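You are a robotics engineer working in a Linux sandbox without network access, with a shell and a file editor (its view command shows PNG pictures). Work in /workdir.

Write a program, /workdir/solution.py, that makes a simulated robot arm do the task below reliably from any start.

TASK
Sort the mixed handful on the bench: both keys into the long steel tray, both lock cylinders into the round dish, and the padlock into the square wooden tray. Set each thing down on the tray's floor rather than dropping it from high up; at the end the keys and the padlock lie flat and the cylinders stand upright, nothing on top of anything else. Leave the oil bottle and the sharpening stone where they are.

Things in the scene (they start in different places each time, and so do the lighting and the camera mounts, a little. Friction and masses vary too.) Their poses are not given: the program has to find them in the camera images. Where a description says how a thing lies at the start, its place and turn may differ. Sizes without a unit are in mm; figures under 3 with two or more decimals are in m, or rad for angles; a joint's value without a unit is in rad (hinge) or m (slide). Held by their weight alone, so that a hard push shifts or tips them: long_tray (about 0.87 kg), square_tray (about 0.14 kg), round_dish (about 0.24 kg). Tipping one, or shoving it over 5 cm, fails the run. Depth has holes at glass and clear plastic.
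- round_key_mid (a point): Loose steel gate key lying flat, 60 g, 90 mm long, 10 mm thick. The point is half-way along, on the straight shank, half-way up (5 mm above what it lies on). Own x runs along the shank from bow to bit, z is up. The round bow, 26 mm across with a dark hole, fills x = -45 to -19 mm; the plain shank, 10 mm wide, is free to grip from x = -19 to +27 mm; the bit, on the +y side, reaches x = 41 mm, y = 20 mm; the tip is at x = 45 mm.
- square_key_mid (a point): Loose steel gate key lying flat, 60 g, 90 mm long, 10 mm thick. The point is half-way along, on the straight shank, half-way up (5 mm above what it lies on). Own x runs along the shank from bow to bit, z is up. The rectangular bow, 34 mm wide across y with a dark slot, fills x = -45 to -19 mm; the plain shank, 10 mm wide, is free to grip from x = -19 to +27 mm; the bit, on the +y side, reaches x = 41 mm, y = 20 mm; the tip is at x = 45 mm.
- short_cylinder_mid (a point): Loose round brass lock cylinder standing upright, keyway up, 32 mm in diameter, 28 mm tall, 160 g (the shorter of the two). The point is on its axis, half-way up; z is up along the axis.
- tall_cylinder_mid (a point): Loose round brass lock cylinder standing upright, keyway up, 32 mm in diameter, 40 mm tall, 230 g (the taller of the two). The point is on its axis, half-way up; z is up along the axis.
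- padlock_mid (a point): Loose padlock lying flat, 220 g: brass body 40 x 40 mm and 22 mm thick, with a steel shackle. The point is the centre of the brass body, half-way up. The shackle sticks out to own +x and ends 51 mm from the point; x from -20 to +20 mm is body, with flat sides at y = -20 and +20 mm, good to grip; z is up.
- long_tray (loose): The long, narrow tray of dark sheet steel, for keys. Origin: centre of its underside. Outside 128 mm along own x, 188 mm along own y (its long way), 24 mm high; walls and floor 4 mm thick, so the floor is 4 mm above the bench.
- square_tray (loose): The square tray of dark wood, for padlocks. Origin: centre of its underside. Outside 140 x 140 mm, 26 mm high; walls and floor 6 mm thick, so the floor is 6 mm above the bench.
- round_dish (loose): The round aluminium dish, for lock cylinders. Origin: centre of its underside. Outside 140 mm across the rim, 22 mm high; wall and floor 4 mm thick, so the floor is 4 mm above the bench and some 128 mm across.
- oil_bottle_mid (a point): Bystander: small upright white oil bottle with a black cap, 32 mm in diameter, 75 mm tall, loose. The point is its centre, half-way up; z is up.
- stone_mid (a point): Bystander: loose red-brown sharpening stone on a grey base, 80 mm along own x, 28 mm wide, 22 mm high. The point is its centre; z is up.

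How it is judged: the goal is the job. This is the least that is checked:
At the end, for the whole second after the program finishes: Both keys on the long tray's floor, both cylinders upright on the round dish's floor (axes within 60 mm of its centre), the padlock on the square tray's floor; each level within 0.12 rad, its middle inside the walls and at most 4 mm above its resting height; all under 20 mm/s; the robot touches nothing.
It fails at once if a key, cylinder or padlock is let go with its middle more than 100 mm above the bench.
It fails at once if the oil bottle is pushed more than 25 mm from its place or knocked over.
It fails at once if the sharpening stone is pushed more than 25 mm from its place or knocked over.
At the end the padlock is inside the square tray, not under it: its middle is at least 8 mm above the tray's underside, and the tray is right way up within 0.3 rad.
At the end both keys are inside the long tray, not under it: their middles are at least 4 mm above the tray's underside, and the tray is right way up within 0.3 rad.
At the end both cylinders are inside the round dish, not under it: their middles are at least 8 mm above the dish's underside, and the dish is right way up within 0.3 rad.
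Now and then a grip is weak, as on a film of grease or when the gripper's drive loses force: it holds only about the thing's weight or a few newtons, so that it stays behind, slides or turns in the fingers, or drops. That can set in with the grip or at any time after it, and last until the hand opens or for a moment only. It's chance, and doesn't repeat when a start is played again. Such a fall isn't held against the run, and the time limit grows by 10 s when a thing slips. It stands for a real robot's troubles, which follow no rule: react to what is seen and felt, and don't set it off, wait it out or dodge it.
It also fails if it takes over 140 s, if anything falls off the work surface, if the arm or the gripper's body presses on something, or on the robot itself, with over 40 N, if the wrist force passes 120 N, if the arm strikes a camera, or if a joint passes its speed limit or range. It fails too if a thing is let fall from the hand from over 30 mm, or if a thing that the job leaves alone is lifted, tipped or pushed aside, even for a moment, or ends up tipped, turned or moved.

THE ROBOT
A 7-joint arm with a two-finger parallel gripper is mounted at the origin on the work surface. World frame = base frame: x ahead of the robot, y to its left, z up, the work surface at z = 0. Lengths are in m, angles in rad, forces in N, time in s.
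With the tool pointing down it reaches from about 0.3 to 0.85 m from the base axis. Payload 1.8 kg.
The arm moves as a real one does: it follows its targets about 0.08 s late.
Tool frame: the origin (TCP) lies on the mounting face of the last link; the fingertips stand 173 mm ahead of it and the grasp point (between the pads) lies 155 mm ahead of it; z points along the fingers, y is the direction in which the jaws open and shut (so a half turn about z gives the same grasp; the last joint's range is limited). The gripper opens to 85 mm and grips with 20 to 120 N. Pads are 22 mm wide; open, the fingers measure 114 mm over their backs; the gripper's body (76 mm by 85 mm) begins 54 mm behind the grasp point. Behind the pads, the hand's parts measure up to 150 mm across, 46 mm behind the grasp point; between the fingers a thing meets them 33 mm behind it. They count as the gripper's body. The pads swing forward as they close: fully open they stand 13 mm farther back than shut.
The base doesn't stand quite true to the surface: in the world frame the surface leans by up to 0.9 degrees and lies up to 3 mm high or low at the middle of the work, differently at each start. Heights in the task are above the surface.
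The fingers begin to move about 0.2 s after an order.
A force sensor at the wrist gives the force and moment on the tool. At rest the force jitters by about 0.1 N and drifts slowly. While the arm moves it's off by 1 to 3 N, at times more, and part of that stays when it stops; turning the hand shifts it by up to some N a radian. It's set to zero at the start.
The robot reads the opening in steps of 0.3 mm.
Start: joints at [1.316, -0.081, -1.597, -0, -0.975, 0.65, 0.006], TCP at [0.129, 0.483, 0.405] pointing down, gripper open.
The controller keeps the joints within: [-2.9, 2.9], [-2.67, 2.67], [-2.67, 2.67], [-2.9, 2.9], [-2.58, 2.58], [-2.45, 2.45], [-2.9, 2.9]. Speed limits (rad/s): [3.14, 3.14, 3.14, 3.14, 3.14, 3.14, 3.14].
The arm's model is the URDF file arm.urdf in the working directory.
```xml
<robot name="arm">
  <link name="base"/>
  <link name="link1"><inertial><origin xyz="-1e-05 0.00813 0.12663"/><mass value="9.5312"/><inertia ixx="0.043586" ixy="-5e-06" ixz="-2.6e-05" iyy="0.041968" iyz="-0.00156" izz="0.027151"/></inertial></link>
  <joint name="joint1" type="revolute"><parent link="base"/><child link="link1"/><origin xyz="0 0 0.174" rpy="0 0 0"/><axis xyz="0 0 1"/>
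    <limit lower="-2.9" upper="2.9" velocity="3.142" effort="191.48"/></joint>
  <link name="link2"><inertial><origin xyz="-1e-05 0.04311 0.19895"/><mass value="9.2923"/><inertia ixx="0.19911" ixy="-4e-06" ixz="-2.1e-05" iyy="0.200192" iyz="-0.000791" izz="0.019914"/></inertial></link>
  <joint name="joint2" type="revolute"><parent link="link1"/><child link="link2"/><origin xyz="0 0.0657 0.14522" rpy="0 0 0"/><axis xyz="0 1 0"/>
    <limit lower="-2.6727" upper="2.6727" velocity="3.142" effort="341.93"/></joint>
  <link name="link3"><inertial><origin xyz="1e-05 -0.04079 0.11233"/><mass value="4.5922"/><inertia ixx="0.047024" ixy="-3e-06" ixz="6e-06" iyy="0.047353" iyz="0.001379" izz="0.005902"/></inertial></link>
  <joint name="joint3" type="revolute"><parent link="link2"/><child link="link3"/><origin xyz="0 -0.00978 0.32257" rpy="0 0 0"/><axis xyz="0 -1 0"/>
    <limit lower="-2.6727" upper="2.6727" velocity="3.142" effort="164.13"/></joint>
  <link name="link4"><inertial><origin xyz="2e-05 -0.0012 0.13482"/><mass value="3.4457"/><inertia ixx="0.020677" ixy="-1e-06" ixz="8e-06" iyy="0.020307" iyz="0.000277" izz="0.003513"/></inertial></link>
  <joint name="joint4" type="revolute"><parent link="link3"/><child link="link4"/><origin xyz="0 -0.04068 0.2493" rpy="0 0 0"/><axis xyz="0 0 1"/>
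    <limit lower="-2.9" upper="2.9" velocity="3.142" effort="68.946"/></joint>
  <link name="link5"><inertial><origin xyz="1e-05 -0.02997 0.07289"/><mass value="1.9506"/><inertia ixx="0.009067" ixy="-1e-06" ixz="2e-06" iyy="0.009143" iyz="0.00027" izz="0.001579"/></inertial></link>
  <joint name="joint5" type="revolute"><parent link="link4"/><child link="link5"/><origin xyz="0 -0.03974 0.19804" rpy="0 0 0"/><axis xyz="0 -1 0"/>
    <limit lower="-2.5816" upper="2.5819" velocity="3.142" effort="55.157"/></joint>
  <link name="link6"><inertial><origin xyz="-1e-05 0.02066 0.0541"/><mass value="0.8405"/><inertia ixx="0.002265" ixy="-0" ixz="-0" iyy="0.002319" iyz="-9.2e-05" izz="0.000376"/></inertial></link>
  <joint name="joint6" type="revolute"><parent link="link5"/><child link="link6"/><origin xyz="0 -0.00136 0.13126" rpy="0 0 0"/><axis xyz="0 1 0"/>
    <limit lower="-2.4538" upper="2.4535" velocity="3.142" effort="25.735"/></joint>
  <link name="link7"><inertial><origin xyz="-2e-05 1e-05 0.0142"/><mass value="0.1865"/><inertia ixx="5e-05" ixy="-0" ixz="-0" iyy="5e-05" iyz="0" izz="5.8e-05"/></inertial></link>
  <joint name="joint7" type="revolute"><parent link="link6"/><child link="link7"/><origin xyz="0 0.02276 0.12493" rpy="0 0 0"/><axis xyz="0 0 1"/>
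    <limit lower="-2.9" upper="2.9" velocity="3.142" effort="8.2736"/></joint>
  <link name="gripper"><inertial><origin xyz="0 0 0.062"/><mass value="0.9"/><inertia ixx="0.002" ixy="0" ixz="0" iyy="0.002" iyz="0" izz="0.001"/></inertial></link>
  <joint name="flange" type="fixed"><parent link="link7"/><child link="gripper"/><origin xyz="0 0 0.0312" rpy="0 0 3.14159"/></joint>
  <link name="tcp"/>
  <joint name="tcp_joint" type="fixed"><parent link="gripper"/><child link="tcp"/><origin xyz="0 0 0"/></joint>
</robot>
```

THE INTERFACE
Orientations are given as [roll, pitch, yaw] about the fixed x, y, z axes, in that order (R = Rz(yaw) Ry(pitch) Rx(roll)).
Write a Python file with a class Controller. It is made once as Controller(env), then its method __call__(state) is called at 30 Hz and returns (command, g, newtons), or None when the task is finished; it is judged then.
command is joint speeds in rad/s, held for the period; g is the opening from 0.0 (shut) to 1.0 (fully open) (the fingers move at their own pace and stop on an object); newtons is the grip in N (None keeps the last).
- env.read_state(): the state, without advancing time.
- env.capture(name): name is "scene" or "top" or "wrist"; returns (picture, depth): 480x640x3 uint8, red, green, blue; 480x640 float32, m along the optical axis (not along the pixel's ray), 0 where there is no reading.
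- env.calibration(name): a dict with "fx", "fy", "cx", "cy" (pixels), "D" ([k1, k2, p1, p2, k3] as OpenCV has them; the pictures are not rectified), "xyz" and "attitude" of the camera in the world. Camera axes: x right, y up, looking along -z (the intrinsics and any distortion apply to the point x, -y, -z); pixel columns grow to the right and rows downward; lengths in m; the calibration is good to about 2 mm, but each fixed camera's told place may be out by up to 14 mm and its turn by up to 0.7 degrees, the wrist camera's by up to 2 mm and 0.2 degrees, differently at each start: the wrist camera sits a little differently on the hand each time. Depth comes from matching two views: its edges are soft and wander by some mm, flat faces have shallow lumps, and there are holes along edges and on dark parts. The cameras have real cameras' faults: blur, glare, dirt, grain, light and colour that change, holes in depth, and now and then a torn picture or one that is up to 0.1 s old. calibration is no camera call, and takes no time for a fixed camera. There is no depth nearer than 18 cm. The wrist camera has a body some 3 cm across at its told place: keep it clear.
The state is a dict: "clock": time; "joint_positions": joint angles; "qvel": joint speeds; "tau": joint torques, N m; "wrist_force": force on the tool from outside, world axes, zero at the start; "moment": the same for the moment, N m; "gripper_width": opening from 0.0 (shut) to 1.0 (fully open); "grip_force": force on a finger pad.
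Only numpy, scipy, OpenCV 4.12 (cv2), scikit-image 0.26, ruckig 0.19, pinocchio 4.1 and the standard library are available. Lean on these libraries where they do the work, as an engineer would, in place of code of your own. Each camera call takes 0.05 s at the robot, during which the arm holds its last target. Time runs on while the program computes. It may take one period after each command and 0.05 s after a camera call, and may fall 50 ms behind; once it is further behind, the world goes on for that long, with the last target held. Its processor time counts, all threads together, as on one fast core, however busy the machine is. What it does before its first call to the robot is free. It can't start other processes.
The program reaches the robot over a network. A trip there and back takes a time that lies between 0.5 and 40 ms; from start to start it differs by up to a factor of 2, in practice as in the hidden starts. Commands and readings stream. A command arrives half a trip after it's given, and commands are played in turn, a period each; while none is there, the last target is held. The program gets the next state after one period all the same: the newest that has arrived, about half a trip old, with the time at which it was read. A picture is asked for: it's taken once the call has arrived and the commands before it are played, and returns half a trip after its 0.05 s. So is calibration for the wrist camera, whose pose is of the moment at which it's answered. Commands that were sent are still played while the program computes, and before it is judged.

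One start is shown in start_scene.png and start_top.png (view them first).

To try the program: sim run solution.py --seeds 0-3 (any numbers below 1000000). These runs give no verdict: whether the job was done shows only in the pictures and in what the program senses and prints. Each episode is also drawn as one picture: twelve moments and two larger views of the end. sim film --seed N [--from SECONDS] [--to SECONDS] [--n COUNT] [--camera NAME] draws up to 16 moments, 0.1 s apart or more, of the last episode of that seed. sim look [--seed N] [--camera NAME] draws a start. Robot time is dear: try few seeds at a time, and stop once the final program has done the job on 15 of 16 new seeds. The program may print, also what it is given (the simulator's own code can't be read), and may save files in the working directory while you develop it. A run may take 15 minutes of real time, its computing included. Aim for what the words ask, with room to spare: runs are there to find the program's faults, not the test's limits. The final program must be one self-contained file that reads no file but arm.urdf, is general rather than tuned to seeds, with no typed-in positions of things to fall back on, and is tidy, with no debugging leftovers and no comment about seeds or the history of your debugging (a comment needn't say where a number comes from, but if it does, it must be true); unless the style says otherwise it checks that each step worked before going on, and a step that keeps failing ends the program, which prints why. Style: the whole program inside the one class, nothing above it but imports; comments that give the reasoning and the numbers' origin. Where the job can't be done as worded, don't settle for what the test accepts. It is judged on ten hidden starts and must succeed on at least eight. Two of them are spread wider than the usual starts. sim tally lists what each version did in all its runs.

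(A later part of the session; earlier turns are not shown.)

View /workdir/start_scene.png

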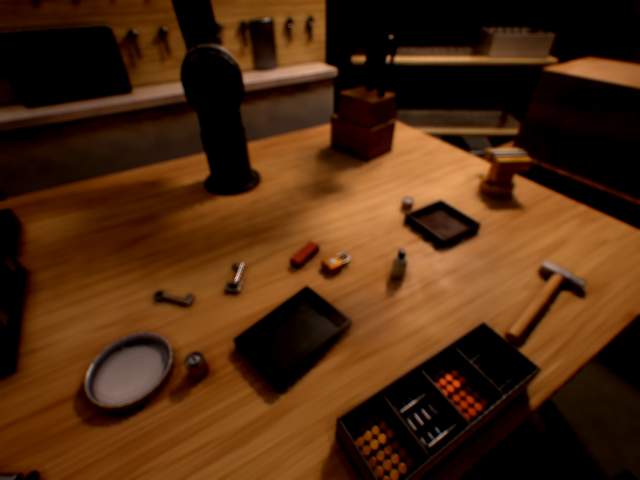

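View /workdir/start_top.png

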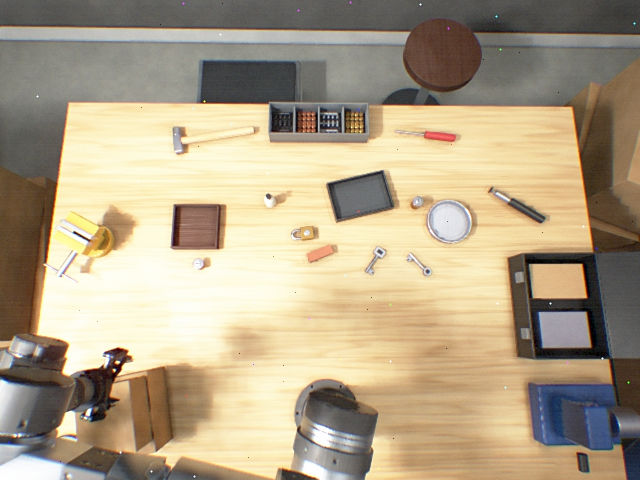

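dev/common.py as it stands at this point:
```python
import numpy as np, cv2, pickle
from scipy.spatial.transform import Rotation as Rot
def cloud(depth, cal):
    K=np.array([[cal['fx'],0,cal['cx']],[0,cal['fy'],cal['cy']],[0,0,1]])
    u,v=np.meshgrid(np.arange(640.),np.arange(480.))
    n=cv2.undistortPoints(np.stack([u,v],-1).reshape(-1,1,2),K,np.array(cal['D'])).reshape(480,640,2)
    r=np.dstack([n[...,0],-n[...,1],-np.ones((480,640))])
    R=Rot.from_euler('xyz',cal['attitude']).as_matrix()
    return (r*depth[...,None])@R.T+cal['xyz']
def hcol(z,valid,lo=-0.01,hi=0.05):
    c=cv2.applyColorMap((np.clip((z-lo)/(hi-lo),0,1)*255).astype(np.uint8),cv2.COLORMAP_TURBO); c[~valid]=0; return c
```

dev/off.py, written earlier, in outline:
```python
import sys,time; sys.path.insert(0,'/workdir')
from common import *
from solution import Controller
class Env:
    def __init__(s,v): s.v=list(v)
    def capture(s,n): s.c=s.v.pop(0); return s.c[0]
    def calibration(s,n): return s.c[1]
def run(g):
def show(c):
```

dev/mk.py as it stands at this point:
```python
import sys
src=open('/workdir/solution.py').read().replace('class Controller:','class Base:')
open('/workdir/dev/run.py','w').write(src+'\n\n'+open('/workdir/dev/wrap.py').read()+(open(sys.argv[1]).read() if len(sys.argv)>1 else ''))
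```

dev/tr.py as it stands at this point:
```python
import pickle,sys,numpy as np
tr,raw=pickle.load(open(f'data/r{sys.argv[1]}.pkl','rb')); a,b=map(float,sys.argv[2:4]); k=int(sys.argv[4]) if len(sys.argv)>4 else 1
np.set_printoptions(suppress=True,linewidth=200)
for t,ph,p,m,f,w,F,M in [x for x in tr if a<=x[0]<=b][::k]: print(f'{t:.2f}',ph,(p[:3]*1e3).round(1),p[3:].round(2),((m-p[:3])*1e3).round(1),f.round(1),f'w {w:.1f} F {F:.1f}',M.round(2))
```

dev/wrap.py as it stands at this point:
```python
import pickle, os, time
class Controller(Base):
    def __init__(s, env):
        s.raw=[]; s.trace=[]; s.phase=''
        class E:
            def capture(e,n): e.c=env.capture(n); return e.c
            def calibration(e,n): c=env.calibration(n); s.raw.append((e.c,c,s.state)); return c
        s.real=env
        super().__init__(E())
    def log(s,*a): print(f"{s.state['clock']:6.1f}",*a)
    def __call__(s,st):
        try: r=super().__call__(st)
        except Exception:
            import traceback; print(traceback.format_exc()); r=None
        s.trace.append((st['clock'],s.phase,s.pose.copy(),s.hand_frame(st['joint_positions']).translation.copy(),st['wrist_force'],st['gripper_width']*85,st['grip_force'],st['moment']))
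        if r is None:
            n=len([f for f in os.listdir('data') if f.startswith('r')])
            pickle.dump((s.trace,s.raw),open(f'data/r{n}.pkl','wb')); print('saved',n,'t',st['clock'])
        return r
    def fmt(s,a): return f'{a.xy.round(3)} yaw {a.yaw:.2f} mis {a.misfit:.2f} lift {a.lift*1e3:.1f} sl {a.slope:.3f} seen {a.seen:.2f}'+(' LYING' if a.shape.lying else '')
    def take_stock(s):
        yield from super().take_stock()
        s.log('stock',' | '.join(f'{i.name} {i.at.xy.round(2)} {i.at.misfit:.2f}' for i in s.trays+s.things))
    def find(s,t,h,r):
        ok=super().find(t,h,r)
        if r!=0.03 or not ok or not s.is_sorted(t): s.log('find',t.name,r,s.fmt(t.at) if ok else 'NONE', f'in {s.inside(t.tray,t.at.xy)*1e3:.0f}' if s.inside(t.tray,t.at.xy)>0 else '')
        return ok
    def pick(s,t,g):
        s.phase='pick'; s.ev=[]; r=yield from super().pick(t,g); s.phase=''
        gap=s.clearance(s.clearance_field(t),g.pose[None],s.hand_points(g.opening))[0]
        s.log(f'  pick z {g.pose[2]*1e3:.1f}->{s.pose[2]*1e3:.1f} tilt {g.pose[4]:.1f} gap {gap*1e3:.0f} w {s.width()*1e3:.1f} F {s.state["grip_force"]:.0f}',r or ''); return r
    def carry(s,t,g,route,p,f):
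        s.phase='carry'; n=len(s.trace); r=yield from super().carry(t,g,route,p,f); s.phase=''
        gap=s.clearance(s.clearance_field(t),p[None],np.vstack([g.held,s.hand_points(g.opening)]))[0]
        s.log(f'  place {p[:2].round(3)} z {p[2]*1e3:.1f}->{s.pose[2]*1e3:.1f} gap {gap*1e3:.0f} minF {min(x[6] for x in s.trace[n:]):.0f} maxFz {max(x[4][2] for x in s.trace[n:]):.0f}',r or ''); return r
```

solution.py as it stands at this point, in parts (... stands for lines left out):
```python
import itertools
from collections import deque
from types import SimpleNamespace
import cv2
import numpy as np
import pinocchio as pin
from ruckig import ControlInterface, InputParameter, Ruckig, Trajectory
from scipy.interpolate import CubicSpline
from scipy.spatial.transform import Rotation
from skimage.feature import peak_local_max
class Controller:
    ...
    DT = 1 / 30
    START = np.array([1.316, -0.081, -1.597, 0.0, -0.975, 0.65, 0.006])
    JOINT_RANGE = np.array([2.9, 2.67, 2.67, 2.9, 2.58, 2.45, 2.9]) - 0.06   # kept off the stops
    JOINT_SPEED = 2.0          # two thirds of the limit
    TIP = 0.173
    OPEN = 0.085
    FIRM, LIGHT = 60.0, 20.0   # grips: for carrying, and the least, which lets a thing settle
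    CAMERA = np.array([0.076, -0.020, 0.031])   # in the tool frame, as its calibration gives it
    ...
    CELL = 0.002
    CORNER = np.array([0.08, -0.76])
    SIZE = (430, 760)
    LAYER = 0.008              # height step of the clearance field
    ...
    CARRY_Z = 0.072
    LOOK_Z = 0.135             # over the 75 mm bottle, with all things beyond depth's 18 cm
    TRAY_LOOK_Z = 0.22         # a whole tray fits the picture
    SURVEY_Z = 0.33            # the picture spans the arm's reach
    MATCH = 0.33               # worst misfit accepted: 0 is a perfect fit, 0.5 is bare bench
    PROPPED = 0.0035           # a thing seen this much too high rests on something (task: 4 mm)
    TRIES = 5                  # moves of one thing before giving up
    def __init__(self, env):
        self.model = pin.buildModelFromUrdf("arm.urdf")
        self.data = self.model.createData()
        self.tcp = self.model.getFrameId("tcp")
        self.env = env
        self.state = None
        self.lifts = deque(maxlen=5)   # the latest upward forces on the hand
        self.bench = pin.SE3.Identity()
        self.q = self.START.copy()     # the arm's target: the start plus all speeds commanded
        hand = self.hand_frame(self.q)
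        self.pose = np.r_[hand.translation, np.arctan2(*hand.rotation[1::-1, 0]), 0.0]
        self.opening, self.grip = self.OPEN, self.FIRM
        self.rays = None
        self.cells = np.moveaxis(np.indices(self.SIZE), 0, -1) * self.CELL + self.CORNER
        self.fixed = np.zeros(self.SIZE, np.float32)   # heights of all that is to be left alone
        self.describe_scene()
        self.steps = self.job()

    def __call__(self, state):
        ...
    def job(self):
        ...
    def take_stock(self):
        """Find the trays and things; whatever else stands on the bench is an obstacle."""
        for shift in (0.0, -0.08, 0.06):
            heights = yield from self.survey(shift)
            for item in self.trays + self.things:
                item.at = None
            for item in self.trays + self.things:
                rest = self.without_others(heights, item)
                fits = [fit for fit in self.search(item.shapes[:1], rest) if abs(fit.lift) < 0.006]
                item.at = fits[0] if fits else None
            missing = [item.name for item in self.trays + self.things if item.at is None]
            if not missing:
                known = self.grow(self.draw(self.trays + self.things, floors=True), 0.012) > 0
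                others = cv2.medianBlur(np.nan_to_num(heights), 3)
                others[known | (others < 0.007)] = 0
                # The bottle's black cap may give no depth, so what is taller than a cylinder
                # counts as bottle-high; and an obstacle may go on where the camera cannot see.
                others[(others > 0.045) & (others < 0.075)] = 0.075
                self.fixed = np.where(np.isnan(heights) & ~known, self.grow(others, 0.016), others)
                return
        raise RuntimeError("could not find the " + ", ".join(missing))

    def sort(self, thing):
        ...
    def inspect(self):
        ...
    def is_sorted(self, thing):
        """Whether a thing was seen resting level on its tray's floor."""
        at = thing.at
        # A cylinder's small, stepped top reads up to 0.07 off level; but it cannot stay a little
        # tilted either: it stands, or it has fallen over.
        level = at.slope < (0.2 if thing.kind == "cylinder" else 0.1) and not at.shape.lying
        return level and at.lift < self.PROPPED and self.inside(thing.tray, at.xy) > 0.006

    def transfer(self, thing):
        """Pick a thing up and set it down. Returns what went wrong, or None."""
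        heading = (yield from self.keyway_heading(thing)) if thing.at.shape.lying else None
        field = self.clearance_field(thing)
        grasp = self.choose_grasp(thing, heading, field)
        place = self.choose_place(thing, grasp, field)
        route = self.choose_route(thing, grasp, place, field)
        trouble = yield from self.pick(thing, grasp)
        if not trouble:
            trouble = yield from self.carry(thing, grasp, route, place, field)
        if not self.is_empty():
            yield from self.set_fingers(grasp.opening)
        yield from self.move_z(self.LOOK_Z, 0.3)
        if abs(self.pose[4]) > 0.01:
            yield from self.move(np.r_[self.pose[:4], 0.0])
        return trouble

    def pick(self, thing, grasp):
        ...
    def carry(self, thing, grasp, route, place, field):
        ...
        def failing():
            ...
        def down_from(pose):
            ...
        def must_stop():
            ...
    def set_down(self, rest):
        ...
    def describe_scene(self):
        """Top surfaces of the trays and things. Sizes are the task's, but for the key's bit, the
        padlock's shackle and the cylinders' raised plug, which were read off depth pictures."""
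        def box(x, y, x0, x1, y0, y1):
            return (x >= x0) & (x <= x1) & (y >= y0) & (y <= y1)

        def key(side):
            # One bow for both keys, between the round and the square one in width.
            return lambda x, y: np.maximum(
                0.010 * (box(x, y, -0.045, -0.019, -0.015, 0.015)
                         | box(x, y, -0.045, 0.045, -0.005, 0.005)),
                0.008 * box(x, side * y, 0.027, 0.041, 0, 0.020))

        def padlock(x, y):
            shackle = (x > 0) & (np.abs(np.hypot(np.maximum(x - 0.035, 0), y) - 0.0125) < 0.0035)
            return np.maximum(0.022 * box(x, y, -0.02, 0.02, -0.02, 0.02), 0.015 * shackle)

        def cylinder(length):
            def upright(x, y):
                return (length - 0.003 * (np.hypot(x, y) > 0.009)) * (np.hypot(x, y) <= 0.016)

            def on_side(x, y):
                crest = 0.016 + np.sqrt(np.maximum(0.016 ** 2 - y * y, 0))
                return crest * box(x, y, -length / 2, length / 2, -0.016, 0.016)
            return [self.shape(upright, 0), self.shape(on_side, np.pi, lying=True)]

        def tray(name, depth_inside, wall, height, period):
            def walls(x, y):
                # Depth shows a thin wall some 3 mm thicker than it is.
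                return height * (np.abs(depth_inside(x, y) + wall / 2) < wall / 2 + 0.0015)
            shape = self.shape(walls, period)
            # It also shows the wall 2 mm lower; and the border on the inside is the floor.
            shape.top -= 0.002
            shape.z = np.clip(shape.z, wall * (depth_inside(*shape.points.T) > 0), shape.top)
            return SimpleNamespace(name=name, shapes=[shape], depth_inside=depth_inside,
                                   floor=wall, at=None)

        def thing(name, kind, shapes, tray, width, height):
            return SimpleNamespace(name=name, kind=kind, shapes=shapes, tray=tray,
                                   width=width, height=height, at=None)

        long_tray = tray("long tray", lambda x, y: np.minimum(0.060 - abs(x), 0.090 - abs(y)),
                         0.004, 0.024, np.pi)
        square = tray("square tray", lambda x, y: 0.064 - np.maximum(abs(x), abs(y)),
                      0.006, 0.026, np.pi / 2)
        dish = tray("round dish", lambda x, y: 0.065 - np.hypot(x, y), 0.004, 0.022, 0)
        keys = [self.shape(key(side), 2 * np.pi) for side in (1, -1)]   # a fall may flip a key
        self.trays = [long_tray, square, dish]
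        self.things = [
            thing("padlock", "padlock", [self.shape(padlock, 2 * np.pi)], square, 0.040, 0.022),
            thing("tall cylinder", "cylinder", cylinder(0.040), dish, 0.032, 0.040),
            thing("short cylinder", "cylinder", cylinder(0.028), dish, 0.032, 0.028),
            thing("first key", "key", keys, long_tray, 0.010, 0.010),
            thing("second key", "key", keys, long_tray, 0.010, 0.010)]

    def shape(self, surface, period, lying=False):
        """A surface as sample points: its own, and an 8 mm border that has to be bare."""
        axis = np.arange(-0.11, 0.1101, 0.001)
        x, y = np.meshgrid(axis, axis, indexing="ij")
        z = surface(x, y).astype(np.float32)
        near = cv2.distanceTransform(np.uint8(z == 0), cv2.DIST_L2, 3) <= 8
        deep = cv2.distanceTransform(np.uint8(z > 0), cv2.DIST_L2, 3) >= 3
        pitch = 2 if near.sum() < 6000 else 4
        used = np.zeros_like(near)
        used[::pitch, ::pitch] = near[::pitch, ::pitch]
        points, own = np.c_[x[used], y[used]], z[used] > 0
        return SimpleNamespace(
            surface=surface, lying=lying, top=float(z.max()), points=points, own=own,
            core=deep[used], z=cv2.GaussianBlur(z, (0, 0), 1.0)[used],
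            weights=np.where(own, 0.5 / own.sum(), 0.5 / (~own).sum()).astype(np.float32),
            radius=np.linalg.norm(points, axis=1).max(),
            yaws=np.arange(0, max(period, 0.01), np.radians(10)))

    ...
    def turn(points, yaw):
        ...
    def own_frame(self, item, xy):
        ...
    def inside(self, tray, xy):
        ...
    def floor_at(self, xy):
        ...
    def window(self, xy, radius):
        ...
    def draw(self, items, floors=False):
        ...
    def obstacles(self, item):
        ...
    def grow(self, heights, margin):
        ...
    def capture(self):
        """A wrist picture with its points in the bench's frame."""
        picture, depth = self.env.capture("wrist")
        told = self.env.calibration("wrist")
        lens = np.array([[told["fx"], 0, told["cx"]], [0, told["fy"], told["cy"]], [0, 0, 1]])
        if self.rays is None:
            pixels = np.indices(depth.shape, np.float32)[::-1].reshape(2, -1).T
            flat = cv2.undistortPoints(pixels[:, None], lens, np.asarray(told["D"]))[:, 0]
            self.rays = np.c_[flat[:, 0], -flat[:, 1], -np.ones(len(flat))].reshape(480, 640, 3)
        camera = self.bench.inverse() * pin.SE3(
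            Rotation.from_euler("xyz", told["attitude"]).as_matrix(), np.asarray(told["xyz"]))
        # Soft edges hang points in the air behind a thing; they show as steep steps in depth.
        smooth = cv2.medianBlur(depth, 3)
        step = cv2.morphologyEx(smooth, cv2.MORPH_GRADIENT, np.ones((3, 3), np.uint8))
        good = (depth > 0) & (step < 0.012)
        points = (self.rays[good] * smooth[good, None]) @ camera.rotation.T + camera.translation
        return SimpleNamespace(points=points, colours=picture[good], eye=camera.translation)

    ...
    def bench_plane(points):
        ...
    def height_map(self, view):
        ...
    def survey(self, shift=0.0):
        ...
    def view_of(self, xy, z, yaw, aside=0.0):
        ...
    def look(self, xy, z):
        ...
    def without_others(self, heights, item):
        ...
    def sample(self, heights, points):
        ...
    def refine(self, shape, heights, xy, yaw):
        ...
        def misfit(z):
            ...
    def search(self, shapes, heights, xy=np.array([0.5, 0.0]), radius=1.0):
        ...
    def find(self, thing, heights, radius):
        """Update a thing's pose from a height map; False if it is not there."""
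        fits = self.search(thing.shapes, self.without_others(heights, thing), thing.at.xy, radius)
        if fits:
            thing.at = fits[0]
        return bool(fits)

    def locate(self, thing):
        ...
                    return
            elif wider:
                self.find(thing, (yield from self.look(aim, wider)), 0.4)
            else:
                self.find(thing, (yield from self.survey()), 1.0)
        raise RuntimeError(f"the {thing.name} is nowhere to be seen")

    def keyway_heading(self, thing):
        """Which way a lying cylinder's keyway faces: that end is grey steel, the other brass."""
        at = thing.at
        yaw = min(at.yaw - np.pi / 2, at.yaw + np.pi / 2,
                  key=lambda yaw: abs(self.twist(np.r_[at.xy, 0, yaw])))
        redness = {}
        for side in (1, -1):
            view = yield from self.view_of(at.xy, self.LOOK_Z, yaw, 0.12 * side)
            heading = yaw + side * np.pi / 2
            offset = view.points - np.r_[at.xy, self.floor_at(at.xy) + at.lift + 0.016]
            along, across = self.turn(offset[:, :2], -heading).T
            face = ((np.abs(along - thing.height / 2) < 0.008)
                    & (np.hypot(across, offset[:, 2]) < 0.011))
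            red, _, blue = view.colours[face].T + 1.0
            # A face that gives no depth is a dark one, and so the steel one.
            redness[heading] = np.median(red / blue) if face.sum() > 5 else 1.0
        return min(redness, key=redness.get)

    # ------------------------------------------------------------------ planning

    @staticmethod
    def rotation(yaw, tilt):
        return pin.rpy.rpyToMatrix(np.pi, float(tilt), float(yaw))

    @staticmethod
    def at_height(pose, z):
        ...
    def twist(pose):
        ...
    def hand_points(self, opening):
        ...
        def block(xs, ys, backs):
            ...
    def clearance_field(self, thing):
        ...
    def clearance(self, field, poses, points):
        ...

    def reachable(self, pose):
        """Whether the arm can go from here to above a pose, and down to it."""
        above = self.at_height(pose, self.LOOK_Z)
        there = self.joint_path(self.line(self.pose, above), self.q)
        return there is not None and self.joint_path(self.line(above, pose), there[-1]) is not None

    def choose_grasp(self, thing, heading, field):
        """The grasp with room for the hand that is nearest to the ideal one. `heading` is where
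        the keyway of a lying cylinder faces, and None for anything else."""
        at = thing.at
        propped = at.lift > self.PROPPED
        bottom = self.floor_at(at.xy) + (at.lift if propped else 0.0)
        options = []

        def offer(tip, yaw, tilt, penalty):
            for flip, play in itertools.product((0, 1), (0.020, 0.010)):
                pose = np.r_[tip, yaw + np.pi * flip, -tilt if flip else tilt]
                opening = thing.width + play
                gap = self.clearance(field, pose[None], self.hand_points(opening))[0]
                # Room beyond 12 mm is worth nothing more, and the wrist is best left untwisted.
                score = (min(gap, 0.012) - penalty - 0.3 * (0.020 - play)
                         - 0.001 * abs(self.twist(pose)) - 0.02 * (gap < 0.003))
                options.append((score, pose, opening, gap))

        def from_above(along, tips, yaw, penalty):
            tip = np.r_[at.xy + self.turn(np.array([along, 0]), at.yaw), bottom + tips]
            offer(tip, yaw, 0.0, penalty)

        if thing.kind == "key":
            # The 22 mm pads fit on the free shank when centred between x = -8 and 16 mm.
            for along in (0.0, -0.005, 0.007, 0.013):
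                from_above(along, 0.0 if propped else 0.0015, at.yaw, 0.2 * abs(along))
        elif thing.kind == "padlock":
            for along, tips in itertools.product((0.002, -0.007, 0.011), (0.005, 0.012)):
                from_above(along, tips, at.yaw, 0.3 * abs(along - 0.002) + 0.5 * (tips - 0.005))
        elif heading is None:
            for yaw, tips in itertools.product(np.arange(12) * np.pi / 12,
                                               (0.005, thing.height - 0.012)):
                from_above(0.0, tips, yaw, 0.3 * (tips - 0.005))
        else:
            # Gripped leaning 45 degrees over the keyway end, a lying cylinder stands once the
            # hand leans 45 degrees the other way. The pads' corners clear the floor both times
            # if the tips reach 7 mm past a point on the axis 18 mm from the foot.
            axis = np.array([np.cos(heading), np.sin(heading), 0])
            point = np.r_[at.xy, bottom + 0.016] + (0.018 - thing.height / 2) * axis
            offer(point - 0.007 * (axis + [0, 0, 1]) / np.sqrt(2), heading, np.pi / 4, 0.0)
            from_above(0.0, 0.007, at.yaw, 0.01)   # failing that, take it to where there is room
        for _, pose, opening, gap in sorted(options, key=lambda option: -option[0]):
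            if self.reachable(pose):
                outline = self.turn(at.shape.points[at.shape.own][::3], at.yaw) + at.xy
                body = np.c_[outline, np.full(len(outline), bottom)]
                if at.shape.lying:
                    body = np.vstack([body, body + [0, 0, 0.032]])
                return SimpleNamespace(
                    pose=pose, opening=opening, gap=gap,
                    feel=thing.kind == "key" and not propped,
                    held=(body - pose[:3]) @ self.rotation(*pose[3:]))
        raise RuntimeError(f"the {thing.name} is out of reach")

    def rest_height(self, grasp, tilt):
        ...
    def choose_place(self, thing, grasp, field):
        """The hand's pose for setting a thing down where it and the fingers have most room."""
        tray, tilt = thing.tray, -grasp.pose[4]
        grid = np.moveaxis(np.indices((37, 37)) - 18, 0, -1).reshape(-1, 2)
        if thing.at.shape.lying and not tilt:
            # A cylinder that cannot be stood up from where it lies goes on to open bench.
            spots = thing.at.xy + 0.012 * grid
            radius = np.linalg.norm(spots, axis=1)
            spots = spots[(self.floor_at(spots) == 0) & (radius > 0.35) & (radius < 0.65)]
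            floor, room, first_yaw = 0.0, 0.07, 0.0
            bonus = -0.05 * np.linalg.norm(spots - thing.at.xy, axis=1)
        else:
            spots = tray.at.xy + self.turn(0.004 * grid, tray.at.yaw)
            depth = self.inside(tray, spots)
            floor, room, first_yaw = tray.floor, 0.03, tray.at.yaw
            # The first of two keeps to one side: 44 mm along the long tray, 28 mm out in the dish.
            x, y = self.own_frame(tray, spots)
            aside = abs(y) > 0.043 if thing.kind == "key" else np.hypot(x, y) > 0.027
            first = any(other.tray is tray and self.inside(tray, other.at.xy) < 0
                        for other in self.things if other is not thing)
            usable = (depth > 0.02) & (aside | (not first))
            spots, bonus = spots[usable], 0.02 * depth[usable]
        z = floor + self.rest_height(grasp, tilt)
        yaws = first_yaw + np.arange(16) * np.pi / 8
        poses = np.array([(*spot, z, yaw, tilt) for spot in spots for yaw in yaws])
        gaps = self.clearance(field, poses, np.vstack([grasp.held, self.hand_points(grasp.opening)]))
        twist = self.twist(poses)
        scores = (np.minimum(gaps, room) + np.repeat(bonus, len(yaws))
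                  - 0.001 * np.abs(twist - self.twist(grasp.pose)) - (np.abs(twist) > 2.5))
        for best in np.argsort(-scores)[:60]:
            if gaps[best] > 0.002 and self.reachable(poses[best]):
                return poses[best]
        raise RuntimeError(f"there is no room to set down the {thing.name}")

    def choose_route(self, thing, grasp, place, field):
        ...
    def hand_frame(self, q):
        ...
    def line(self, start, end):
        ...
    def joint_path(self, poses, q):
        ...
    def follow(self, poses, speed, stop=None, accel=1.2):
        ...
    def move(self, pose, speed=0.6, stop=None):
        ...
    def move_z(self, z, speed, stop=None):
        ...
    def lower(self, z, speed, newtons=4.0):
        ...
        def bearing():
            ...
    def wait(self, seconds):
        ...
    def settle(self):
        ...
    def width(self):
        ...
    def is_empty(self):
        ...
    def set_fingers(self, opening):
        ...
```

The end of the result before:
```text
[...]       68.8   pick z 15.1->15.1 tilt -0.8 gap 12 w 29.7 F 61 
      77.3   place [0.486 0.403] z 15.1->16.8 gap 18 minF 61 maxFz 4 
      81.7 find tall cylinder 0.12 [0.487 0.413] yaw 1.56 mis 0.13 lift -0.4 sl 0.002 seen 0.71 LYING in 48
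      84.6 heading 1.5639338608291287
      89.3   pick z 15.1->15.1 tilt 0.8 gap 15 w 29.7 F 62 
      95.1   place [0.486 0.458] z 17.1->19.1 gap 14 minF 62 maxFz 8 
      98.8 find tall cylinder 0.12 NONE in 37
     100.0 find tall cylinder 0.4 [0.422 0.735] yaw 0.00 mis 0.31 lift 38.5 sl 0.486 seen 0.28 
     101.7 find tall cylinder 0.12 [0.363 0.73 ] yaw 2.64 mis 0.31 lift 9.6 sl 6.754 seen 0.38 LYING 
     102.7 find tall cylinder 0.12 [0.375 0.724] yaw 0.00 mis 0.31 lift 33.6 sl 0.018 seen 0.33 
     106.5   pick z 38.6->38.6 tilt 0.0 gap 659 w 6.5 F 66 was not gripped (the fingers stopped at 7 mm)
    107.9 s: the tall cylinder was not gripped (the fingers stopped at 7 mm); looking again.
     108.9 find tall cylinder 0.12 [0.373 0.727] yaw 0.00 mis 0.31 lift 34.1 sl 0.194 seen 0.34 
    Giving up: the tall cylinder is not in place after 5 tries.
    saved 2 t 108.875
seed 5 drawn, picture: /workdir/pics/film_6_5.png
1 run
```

```bash
cd /workdir; cat > dev/vw.py <<'E'
from common import *
import sys
tr,raw=pickle.load(open(f'data/r{sys.argv[1]}.pkl','rb')); T=[]
for t in map(float,sys.argv[2:]):
    (im,dep),cal,st=min(raw,key=lambda r:abs(r[2]['clock']-t)); P=cloud(dep,cal); p=P[dep>0][::20]; k=np.abs(p[:,2])<0.02
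    for it in range(6):
        A=np.c_[p[:,0],p[:,1],np.ones(len(p))]; c=np.linalg.lstsq(A[k],p[k,2],rcond=None)[0]; r=p[:,2]-A@c; k=np.abs(r)<max(0.002,0.01/2**it)
    z=P[...,2]-(c[0]*P[...,0]+c[1]*P[...,1]+c[2])
    a=np.clip(im[...,::-1]*(130/im.mean()),0,255).astype(np.uint8).copy(); cv2.putText(a,f"{st['clock']:.1f}",(5,25),0,0.8,(0,255,0),2)
    T.append(np.hstack([a,hcol(z,dep>0,-0.005,0.05)])[:330])
if len(T)%2: T.append(T[0]*0)
cv2.imwrite('m.png',np.vstack([np.hstack(T[i:i+2]) for i in range(0,len(T),2)]))
E
python3 dev/vw.py 2 23.4 25 26.4 58.3 60 61.5 81.6 98.7
```

View /workdir/m.png

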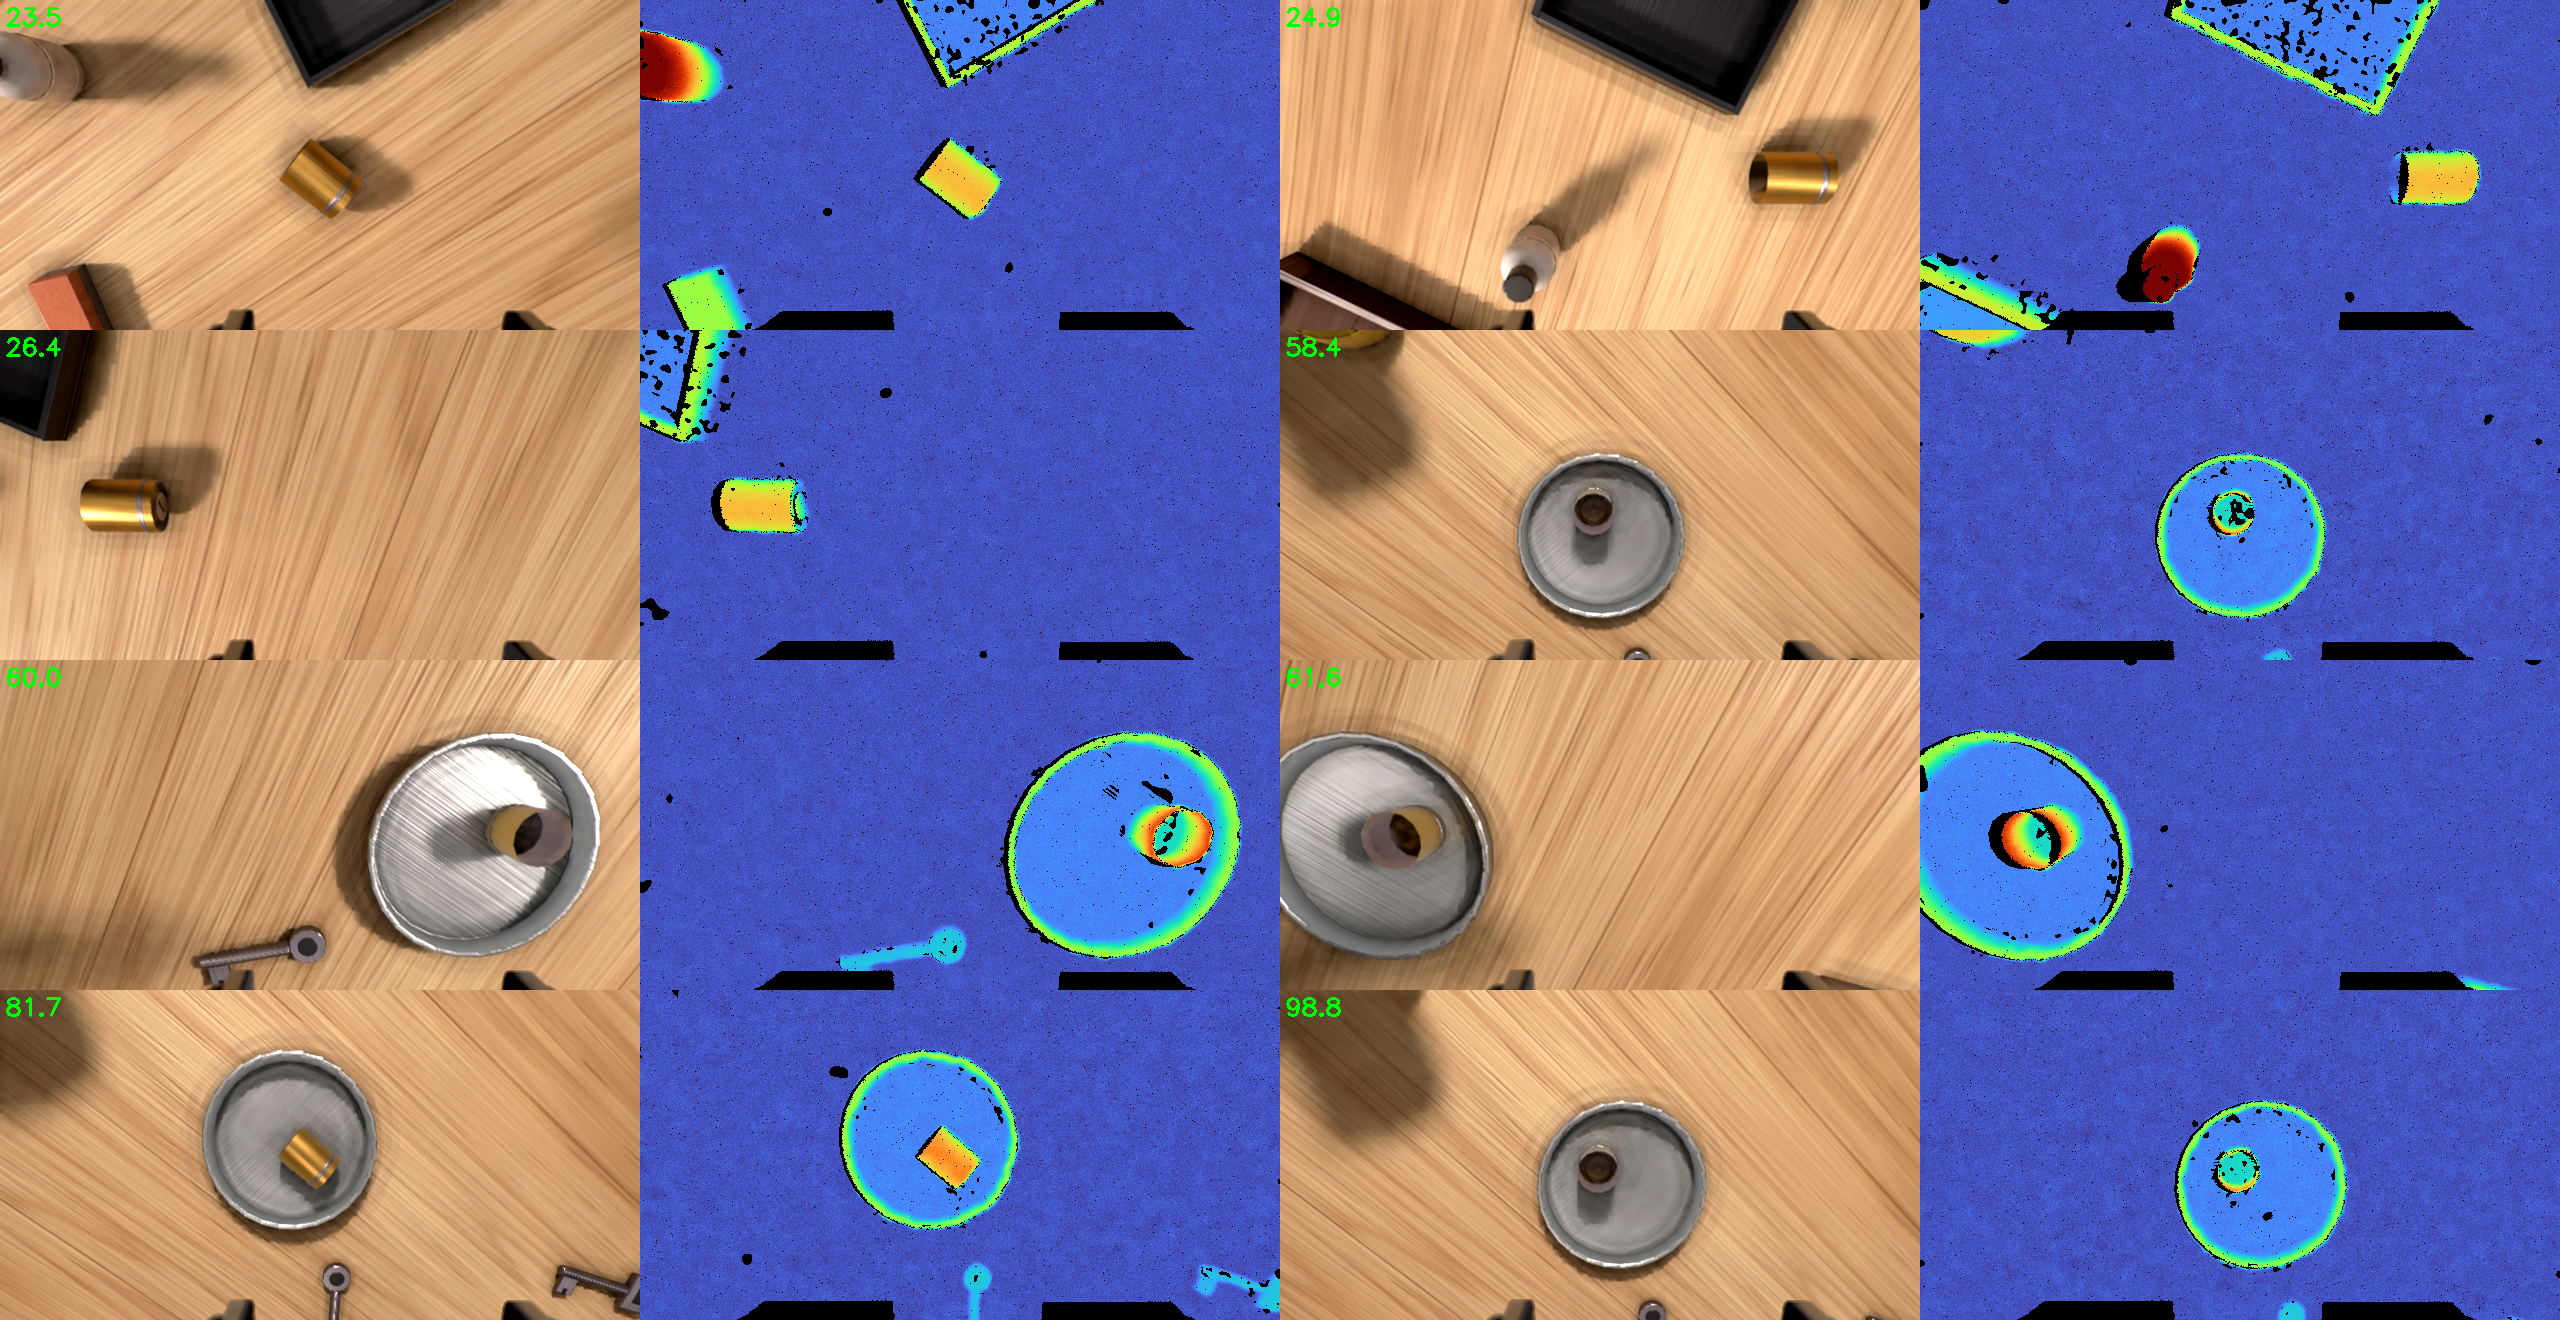

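```bash
cd /workdir; cat > dev/ed.py <<'E'
s=open('/workdir/solution.py').read()
def rep(a,b):
    global s
    assert a in s, a
    s=s.replace(a,b)
def block(a,b,new):
    global s
    i=s.index(a); j=s.index(b,i); s=s[:i]+new+s[j:]
def save(): open('/workdir/solution.py','w').write(s)
E
cat > /tmp/e.py <<'E'
exec(open('/workdir/dev/ed.py').read())
block("    def keyway_heading","    # ------------------------------------------------------------------ planning",'''    def keyway_heading(self, thing):
        """Which way a lying cylinder's keyway faces. Seen from aslant, that end is a solid face,
        while the foot shows as a hollow."""
        at = thing.at
        yaw = min(at.yaw - np.pi / 2, at.yaw + np.pi / 2,
                  key=lambda yaw: abs(self.twist(np.r_[at.xy, 0, yaw])))
        solid = {}
        for side in (1, -1):
            view = yield from self.view_of(at.xy, self.LOOK_Z, yaw, 0.12 * side)
            heading = yaw + side * np.pi / 2
            offset = view.points - np.r_[at.xy, self.floor_at(at.xy) + at.lift + 0.016]
            along, across = self.turn(offset[:, :2], -heading).T
            solid[heading] = np.sum((np.abs(along - thing.height / 2) < 0.007)
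                                    & (np.hypot(across, offset[:, 2]) < 0.010))
        return max(solid, key=solid.get)

''')
rep('''        picture, depth = self.env''','''        _, depth = self.env''')
rep("colours=picture[good], ","")
rep('"""A wrist picture with its points in the bench\'s frame."""','"""The points that the wrist camera sees, and its own place, in the bench\'s frame."""')
rep('''            return [self.shape(upright, 0), self.shape(on_side, np.pi, lying=True)]
''','''
            def hollow_foot(x, y):
                return 0.3 * length * (np.hypot(x, y) <= 0.016)

            return [self.shape(upright, 0), self.shape(on_side, np.pi, "lying"),
                    self.shape(hollow_foot, 0, "inverted")]
''')
rep("padlock's shackle and the cylinders' raised plug, which were read off depth pictures.","padlock's shackle and the cylinders' two ends, which were read off depth pictures.")
rep('def shape(self, surface, period, lying=False):','def shape(self, surface, period, posture="level"):')
rep('lying=lying','posture=posture')
rep('''        level = at.slope < (0.2 if thing.kind == "cylinder" else 0.1) and not at.shape.lying
''','''        level = at.shape.posture == "level" and at.slope < (0.2 if thing.kind == "cylinder" else 0.1)
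''')
rep('''        heading = (yield from self.keyway_heading(thing)) if thing.at.shape.lying else None
''','''        if thing.at.shape.posture == "lying":
            thing.at.yaw = yield from self.keyway_heading(thing)
''')
rep("self.choose_grasp(thing, heading, field)","self.choose_grasp(thing, field)")
rep('''    def choose_grasp(self, thing, heading, field):
        """The grasp with room for the hand that is nearest to the ideal one. `heading` is where
        the keyway of a lying cylinder faces, and None for anything else."""
        at = thing.at
        propped = at.lift > self.PROPPED
''','''    def choose_grasp(self, thing, field):
        """The grasp with room for the hand that is nearest to the ideal one."""
        at, posture = thing.at, thing.at.shape.posture
        propped = at.lift > self.PROPPED and posture != "inverted"
''')
rep('''        if thing.kind == "key":
            # The 22''','''        def leaning(along, up, yaw):
            # The hand leans 45 degrees one way to grip and 45 the other way to set down, which
            # turns a cylinder over by a quarter. The pads' corners stay off the floor if the tips
            # reach 7 mm past a point on the axis that is 16 mm or more above it.
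            tip = at.xy + self.turn(np.array([along - 0.005, 0]), yaw)
            offer(np.r_[tip, bottom + up - 0.005], yaw, np.pi / 4, 0.0)

        if thing.kind == "key":
            # The 22''')
block("        elif heading is None:","        for _, pose, opening, gap",'''        elif posture == "level":
            for yaw, tips in itertools.product(np.arange(12) * np.pi / 12,
                                               (0.005, thing.height - 0.012)):
                from_above(0.0, tips, yaw, 0.3 * (tips - 0.005))
        elif posture == "lying":
            leaning(0.018 - thing.height / 2, 0.016, at.yaw)
            from_above(0.0, 0.007, at.yaw, 0.01)   # failing that, take it to where there is room
        else:
            for yaw in np.arange(16) * np.pi / 8:
                leaning(0.0, 0.018, yaw)
''')
rep('''                if at.shape.lying:
                    body = np.vstack([body, body + [0, 0, 0.032]])
''','''                if posture != "level":
                    top = 0.032 if posture == "lying" else thing.height
                    body = np.vstack([body, body + [0, 0, top]])
''')
rep('''        if thing.at.shape.lying and not tilt:
            # A cylinder that cannot be stood up from where it lies goes on to open bench.
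''','''        if thing.at.shape.posture == ("inverted" if tilt else "lying"):
            # A cylinder that this move leaves lying goes to open bench, to be stood up there.
''')
rep('''        fits = self.search(thing.shapes, self.without_others(heights, thing), thing.at.xy, radius)
''','''        fits = self.search(thing.shapes, self.without_others(heights, thing), thing.at.xy, radius)
        # It can be propped up by a wall's height, and only where the clutter round it is known.
        fits = [fit for fit in fits if -0.006 < fit.lift < 0.026 and fit.seen > 0.4
                and self.sample(self.surveyed, fit.xy[None, None]) > 0]
''')
rep('''                self.fixed = np.where(np.isnan''','''                self.surveyed = self.grow(np.float32(~np.isnan(heights)), 0.016)
                self.fixed = np.where(np.isnan''')
rep('''        self.describe_scene()
''','''        self.surveyed = np.zeros(self.SIZE, np.float32)
        self.describe_scene()
''')
save()
E
python3 /tmp/e.py; sed -i "s/(' LYING' if a.shape.lying else '')/' '+a.shape.posture/" dev/wrap.py
cat > dev/off2.py <<'E'
from off import *
import pinocchio as pin
from types import SimpleNamespace as NS
tr,raw=pickle.load(open('data/r2.pkl','rb'))
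c=Controller(Env(raw)); run(c.take_stock())
def at(t):
    i=int(np.argmin([abs(r[2]['clock']-t) for r in raw])); c.env.v=list(raw[i:])
th=c.things[1]
for t,xy in ((23.5,(.454,-.317)),(37.9,(.42,-.296)),(58.4,(.496,.449)),(81.7,(.487,.413)),(98.8,(.486,.458))):
    at(t); th.at.xy=np.array(xy); H=c.height_map(c.capture())
    print(t,[(f.shape.posture,f.xy.round(3),round(f.misfit,2),round(f.lift*1e3,1),round(f.seen,2)) for f in c.search(th.shapes,c.without_others(H,th),th.at.xy,0.12)])
    c.find(th,H,0.12)
    if th.at.shape.posture=='lying':
        import builtins; m=builtins.max
        import solution; solution.max=lambda *a,**k:(print(a[0]) if isinstance(a[0],dict) else 0, m(*a,**k))[1]
        c.move=lambda *a:iter(())
        print(run(c.keyway_heading(th))%(2*np.pi))
E
python3 dev/off2.py
```

```text
23.5 [('lying', array([ 0.454, -0.317]), np.float32(0.15), np.float32(-0.3), np.float64(0.66)), ('inverted', array([ 0.462, -0.316]), np.float32(0.26), np.float32(18.7), np.float64(0.75))]
{np.float64(0.30333754333513907): np.int64(0), np.float64(-2.838255110254654): np.int64(192)}
3.444930196924932
37.9 [('lying', array([ 0.42 , -0.295]), np.float32(0.14), np.float32(-0.2), np.float64(0.67)), ('inverted', array([ 0.428, -0.296]), np.float32(0.24), np.float32(18.8), np.float64(0.78))]
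{np.float64(-0.00838030305547477): np.int64(0), np.float64(-3.149972956645268): np.int64(172)}
3.1332123505343183
58.4 [('inverted', array([0.501, 0.453]), np.float32(0.32), np.float32(-4.0), np.float64(0.4)), ('lying', array([0.495, 0.45 ]), np.float32(0.32), np.float32(-23.0), np.float64(0.5))]
81.7 [('lying', array([0.487, 0.413]), np.float32(0.13), np.float32(-0.4), np.float64(0.71)), ('inverted', array([0.49 , 0.421]), np.float32(0.25), np.float32(18.3), np.float64(0.8))]
{np.float64(1.562416023739422): np.int64(0), np.float64(-1.579176629850371): np.int64(238)}
4.704008677329215
98.8 [('inverted', array([0.487, 0.457]), np.float32(0.32), np.float32(-4.0), np.float64(0.58))]
```

```bash
cd /workdir; cat > /tmp/e.py <<'E'
exec(open('/workdir/dev/ed.py').read())
rep("return 0.3 * length * (np.hypot(x, y) <= 0.016)","return 0.008 * (np.hypot(x, y) <= 0.016)")
rep('''        fits = [fit for fit in fits if -0.006 < fit.lift < 0.026 and fit.seen > 0.4
                and self.sample''','''        # The hollow foot has so low a shape that anything would match it if that were allowed.
        fits = [fit for fit in fits
                if -0.006 < fit.lift < (0.006 if fit.shape.posture == "inverted" else 0.026)
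                and fit.seen > 0.35 and self.sample''')
save()
E
python3 /tmp/e.py; python3 dev/off2.py | tail -4 | cut -c1-250
cat > dev/stage2.py <<'E'

Wrapped=Controller
class Controller(Wrapped):
    """first set-down of each kind is on the tray's rim"""
    staged=()
    def choose_place(s,t,g,f):
        p=super().choose_place(t,g,f)
        if t.name in s.staged: return p
        s.staged+=(t.name,); tr=t.tray
        off={'first key':(0.052,0,0),'padlock':(0.072,0,0),'tall cylinder':(0.060,0,0),'second key':(0.01,-0.100,np.pi/2),'short cylinder':(-0.073,0,0)}[t.name]
        p[:2]=tr.at.xy+s.turn(np.array(off[:2]),tr.at.yaw); p[3]=tr.at.yaw+off[2]
        if abs(s.twist(p))>1.6: p[3]+=np.pi
        s.rim=True
        return p
    rim=False
    def set_down(s,rest):
        if not s.rim: return (yield from super().set_down(rest))
        s.rim=False; yield from s.lower(rest,0.03); s.log('left on rim'); return True
    def job(s):
        yield from s.move_z(s.SURVEY_Z,0.4); yield from s.take_stock()
        for i in ORDER: yield from s.sort(s.things[i])
ORDER=(3,0,1,4)
E
python3 dev/mk.py dev/stage1.py; sim run dev/run.py --seeds 5; python3 dev/mk.py dev/stage2.py; sim run dev/run.py --seeds 0
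```

```text
81.7 [('lying', array([0.487, 0.413]), np.float32(0.13), np.float32(-0.4), np.float64(0.71)), ('inverted', array([0.49 , 0.421]), np.float32(0.26), np.float32(22.3), np.float64(0.8))]
{np.float64(1.562416023739422): np.int64(0), np.float64(-1.579176629850371): np.int64(238)}
4.704008677329215
98.8 [('inverted', array([0.487, 0.457]), np.float32(0.21), np.float32(-0.0), np.float64(0.58))]
seed 5: ran (90.27 s, 2.33 s of it while the program computed)
  peaks (forces smoothed over 0.04 s; joint_speed as a share of its limit): {'wrist_N': 20.04, 'joint_speed': 0.64}
  printed:
       8.3 stock long tray [ 0.56 -0.44] 0.24 | square tray [ 0.7  -0.08] 0.21 | round dish [0.48 0.43] 0.24 | padlock [0.67 0.09] 0.12 | tall cylinder [ 0.46 -0.31] 0.11 | short cylinder [0.48 0.13] 0.11 | first key [0.57 0.13] 0.16 | second key [0.39 0.3 ] 0.19
      11.3 find tall cylinder 0.12 [ 0.454 -0.317] yaw 0.00 mis 0.17 lift -1.1 sl 0.017 seen 0.64 level 
      22.1 toppled tall cylinder keyway heading 3.441592653589793
      23.5 find tall cylinder 0.12 [ 0.452 -0.318] yaw 0.32 mis 0.14 lift -0.2 sl 0.009 seen 0.67 lying 
      26.3 heading 3.4601729659461746
      31.6   pick z 11.0->11.0 tilt -0.8 gap 23 w 30.0 F 63 
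      39.2   place [0.504 0.412] z 17.0->13.9 gap 14 minF 62 maxFz 2 
      43.2 find tall cylinder 0.12 [0.502 0.417] yaw 0.00 mis 0.18 lift -1.4 sl 0.041 seen 0.60 level in 44
      44.7 find short cylinder 0.12 [0.484 0.126] yaw 0.00 mis 0.18 lift -1.3 sl 0.014 seen 0.61 level 
      54.8 toppled short cylinder keyway heading 1.9415926535897932
      56.4 find short cylinder 0.12 [0.487 0.128] yaw 0.31 mis 0.18 lift 0.0 sl 0.019 seen 0.68 lying 
      59.6 heading 3.4554786267521447
      64.3   pick z 7.0->7.0 tilt -0.0 gap 49 w 26.8 F 60 
      68.5   place [0.462 0.116] z 7.0->7.0 gap 72 minF 60 maxFz 9 
      70.7 find short cylinder 0.12 [0.464 0.116] yaw 2.01 mis 0.13 lift -0.1 sl 0.024 seen 0.71 lying 
      73.4 heading 2.0064454093019086
      78.8   pick z 11.0->11.0 tilt -0.8 gap 48 w 29.4 F 61 
      84.8   place [0.465 0.451] z 17.0->17.5 gap 13 minF 60 maxFz 5 
      88.8 find short cylinder 0.12 [0.466 0.449] yaw 0.00 mis 0.17 lift -1.4 sl 0.058 seen 0.66 level in 38
    Done: all five things were seen resting in their trays.
    saved 3 t 88.8167
seed 5 drawn, picture: /workdir/pics/film_7_5.png
1 run
seed 0: ran (129.62 s, 6.12 s of it while the program computed)
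  peaks (forces smoothed over 0.04 s; joint_speed as a share of its limit): {'wrist_N': 18.66, 'joint_speed': 0.64}
  printed:
       8.3 stock long tray [ 0.64 -0.26] 0.19 | square tray [0.53 0.33] 0.17 | round dish [0.61 0.03] 0.22 | padlock [0.45 0.19] 0.12 | tall cylinder [ 0.47 -0.06] 0.13 | short cylinder [0.45 0.11] 0.11 | first key [ 0.37 -0.35] 0.14 | second key [ 0.52 -0.2 ] 0.19
      11.3 find first key 0.12 [ 0.364 -0.346] yaw 2.72 mis 0.11 lift 0.1 sl 0.009 seen 0.97 level 
      15.5   pick z 1.5->2.9 tilt -0.0 gap 143 w 7.8 F 66 
      20.1 left on rim
      20.1   place [ 0.595 -0.246] z 5.5->26.0 gap 0 minF 61 maxFz 18 shifted in the fingers
    21.3 s: the first key shifted in the fingers; looking again.
      22.4 find first key 0.12 [ 0.609 -0.253] yaw 2.66 mis 0.20 lift 5.7 sl 0.294 seen 0.71 level in 26
      26.3   pick z 9.7->9.7 tilt -0.0 gap 12 w 8.5 F 60 
      30.0   place [ 0.658 -0.215] z 4.0->8.7 gap 14 minF 60 maxFz 6 
      32.4 find first key 0.12 [ 0.655 -0.216] yaw 2.91 mis 0.14 lift 0.2 sl 0.013 seen 0.96 level in 47
      34.3 find padlock 0.12 [0.452 0.191] yaw 5.94 mis 0.12 lift 0.3 sl 0.002 seen 0.78 level 
      38.6   pick z 5.0->5.0 tilt 0.0 gap 20 w 38.5 F 65 
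      42.9 left on rim
      42.9   place [0.602 0.339] z 11.0->31.3 gap 0 minF 64 maxFz 14 shifted in the fingers
    44.2 s: the padlock shifted in the fingers; looking again.
      45.3 find padlock 0.12 [0.633 0.342] yaw 0.25 mis 0.11 lift 0.2 sl 0.003 seen 0.84 level 
      49.7   pick z 5.0->5.0 tilt 0.0 gap 18 w 38.5 F 65 
      54.2   place [0.529 0.331] z 11.0->10.5 gap 24 minF 64 maxFz 9 
      56.6 find padlock 0.12 [0.528 0.332] yaw 0.91 mis 0.14 lift 0.3 sl 0.008 seen 0.75 level in 63
      58.4 find tall cylinder 0.12 [ 0.473 -0.062] yaw 0.00 mis 0.16 lift -0.6 sl 0.036 seen 0.68 level 
      62.3   pick z 5.0->5.0 tilt -0.0 gap 57 w 30.7 F 60 
      67.0 left on rim
      67.0   place [0.667 0.035] z 9.0->27.4 gap 0 minF 59 maxFz 12 shifted in the fingers
    68.2 s: the tall cylinder shifted in the fingers; looking again.
      69.3 find tall cylinder 0.12 [0.62  0.035] yaw 3.13 mis 0.14 lift -0.1 sl 0.008 seen 0.73 lying in 49
      77.1   pick z 11.0->11.0 tilt -0.0 gap 19 w 29.7 F 61 
      81.9   place [ 0.452 -0.037] z 7.0->6.6 gap 73 minF 60 maxFz 16 
      84.2 find tall cylinder 0.12 [ 0.454 -0.038] yaw 3.15 mis 0.14 lift -0.1 sl 0.015 seen 0.70 lying 
      92.5   pick z 7.0->7.0 tilt -0.0 gap 73 w 29.7 F 61 
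      96.4   place [ 0.454 -0.038] z 7.0->7.1 gap 72 minF 60 maxFz 15 
      98.7 find tall cylinder 0.12 [ 0.457 -0.037] yaw 0.01 mis 0.13 lift 0.1 sl 0.020 seen 0.73 lying 
     106.9   pick z 7.0->7.0 tilt -0.0 gap 71 w 29.7 F 60 
     111.2   place [ 0.457 -0.037] z 7.0->7.0 gap 72 minF 56 maxFz 7 
     113.7 find tall cylinder 0.12 [ 0.458 -0.036] yaw 0.38 mis 0.13 lift 0.0 sl 0.011 seen 0.71 lying 
     121.7   pick z 7.0->7.0 tilt -0.0 gap 83 w 29.7 F 61 
     125.7   place [ 0.458 -0.036] z 7.0->7.1 gap 72 minF 60 maxFz 13 
     128.2 find tall cylinder 0.12 [ 0.458 -0.035] yaw 0.39 mis 0.13 lift 0.0 sl 0.016 seen 0.72 lying 
    Giving up: the tall cylinder is not in place after 5 tries.
    saved 4 t 128.1583
seed 0 drawn, picture: /workdir/pics/film_8_0.png
1 run
```

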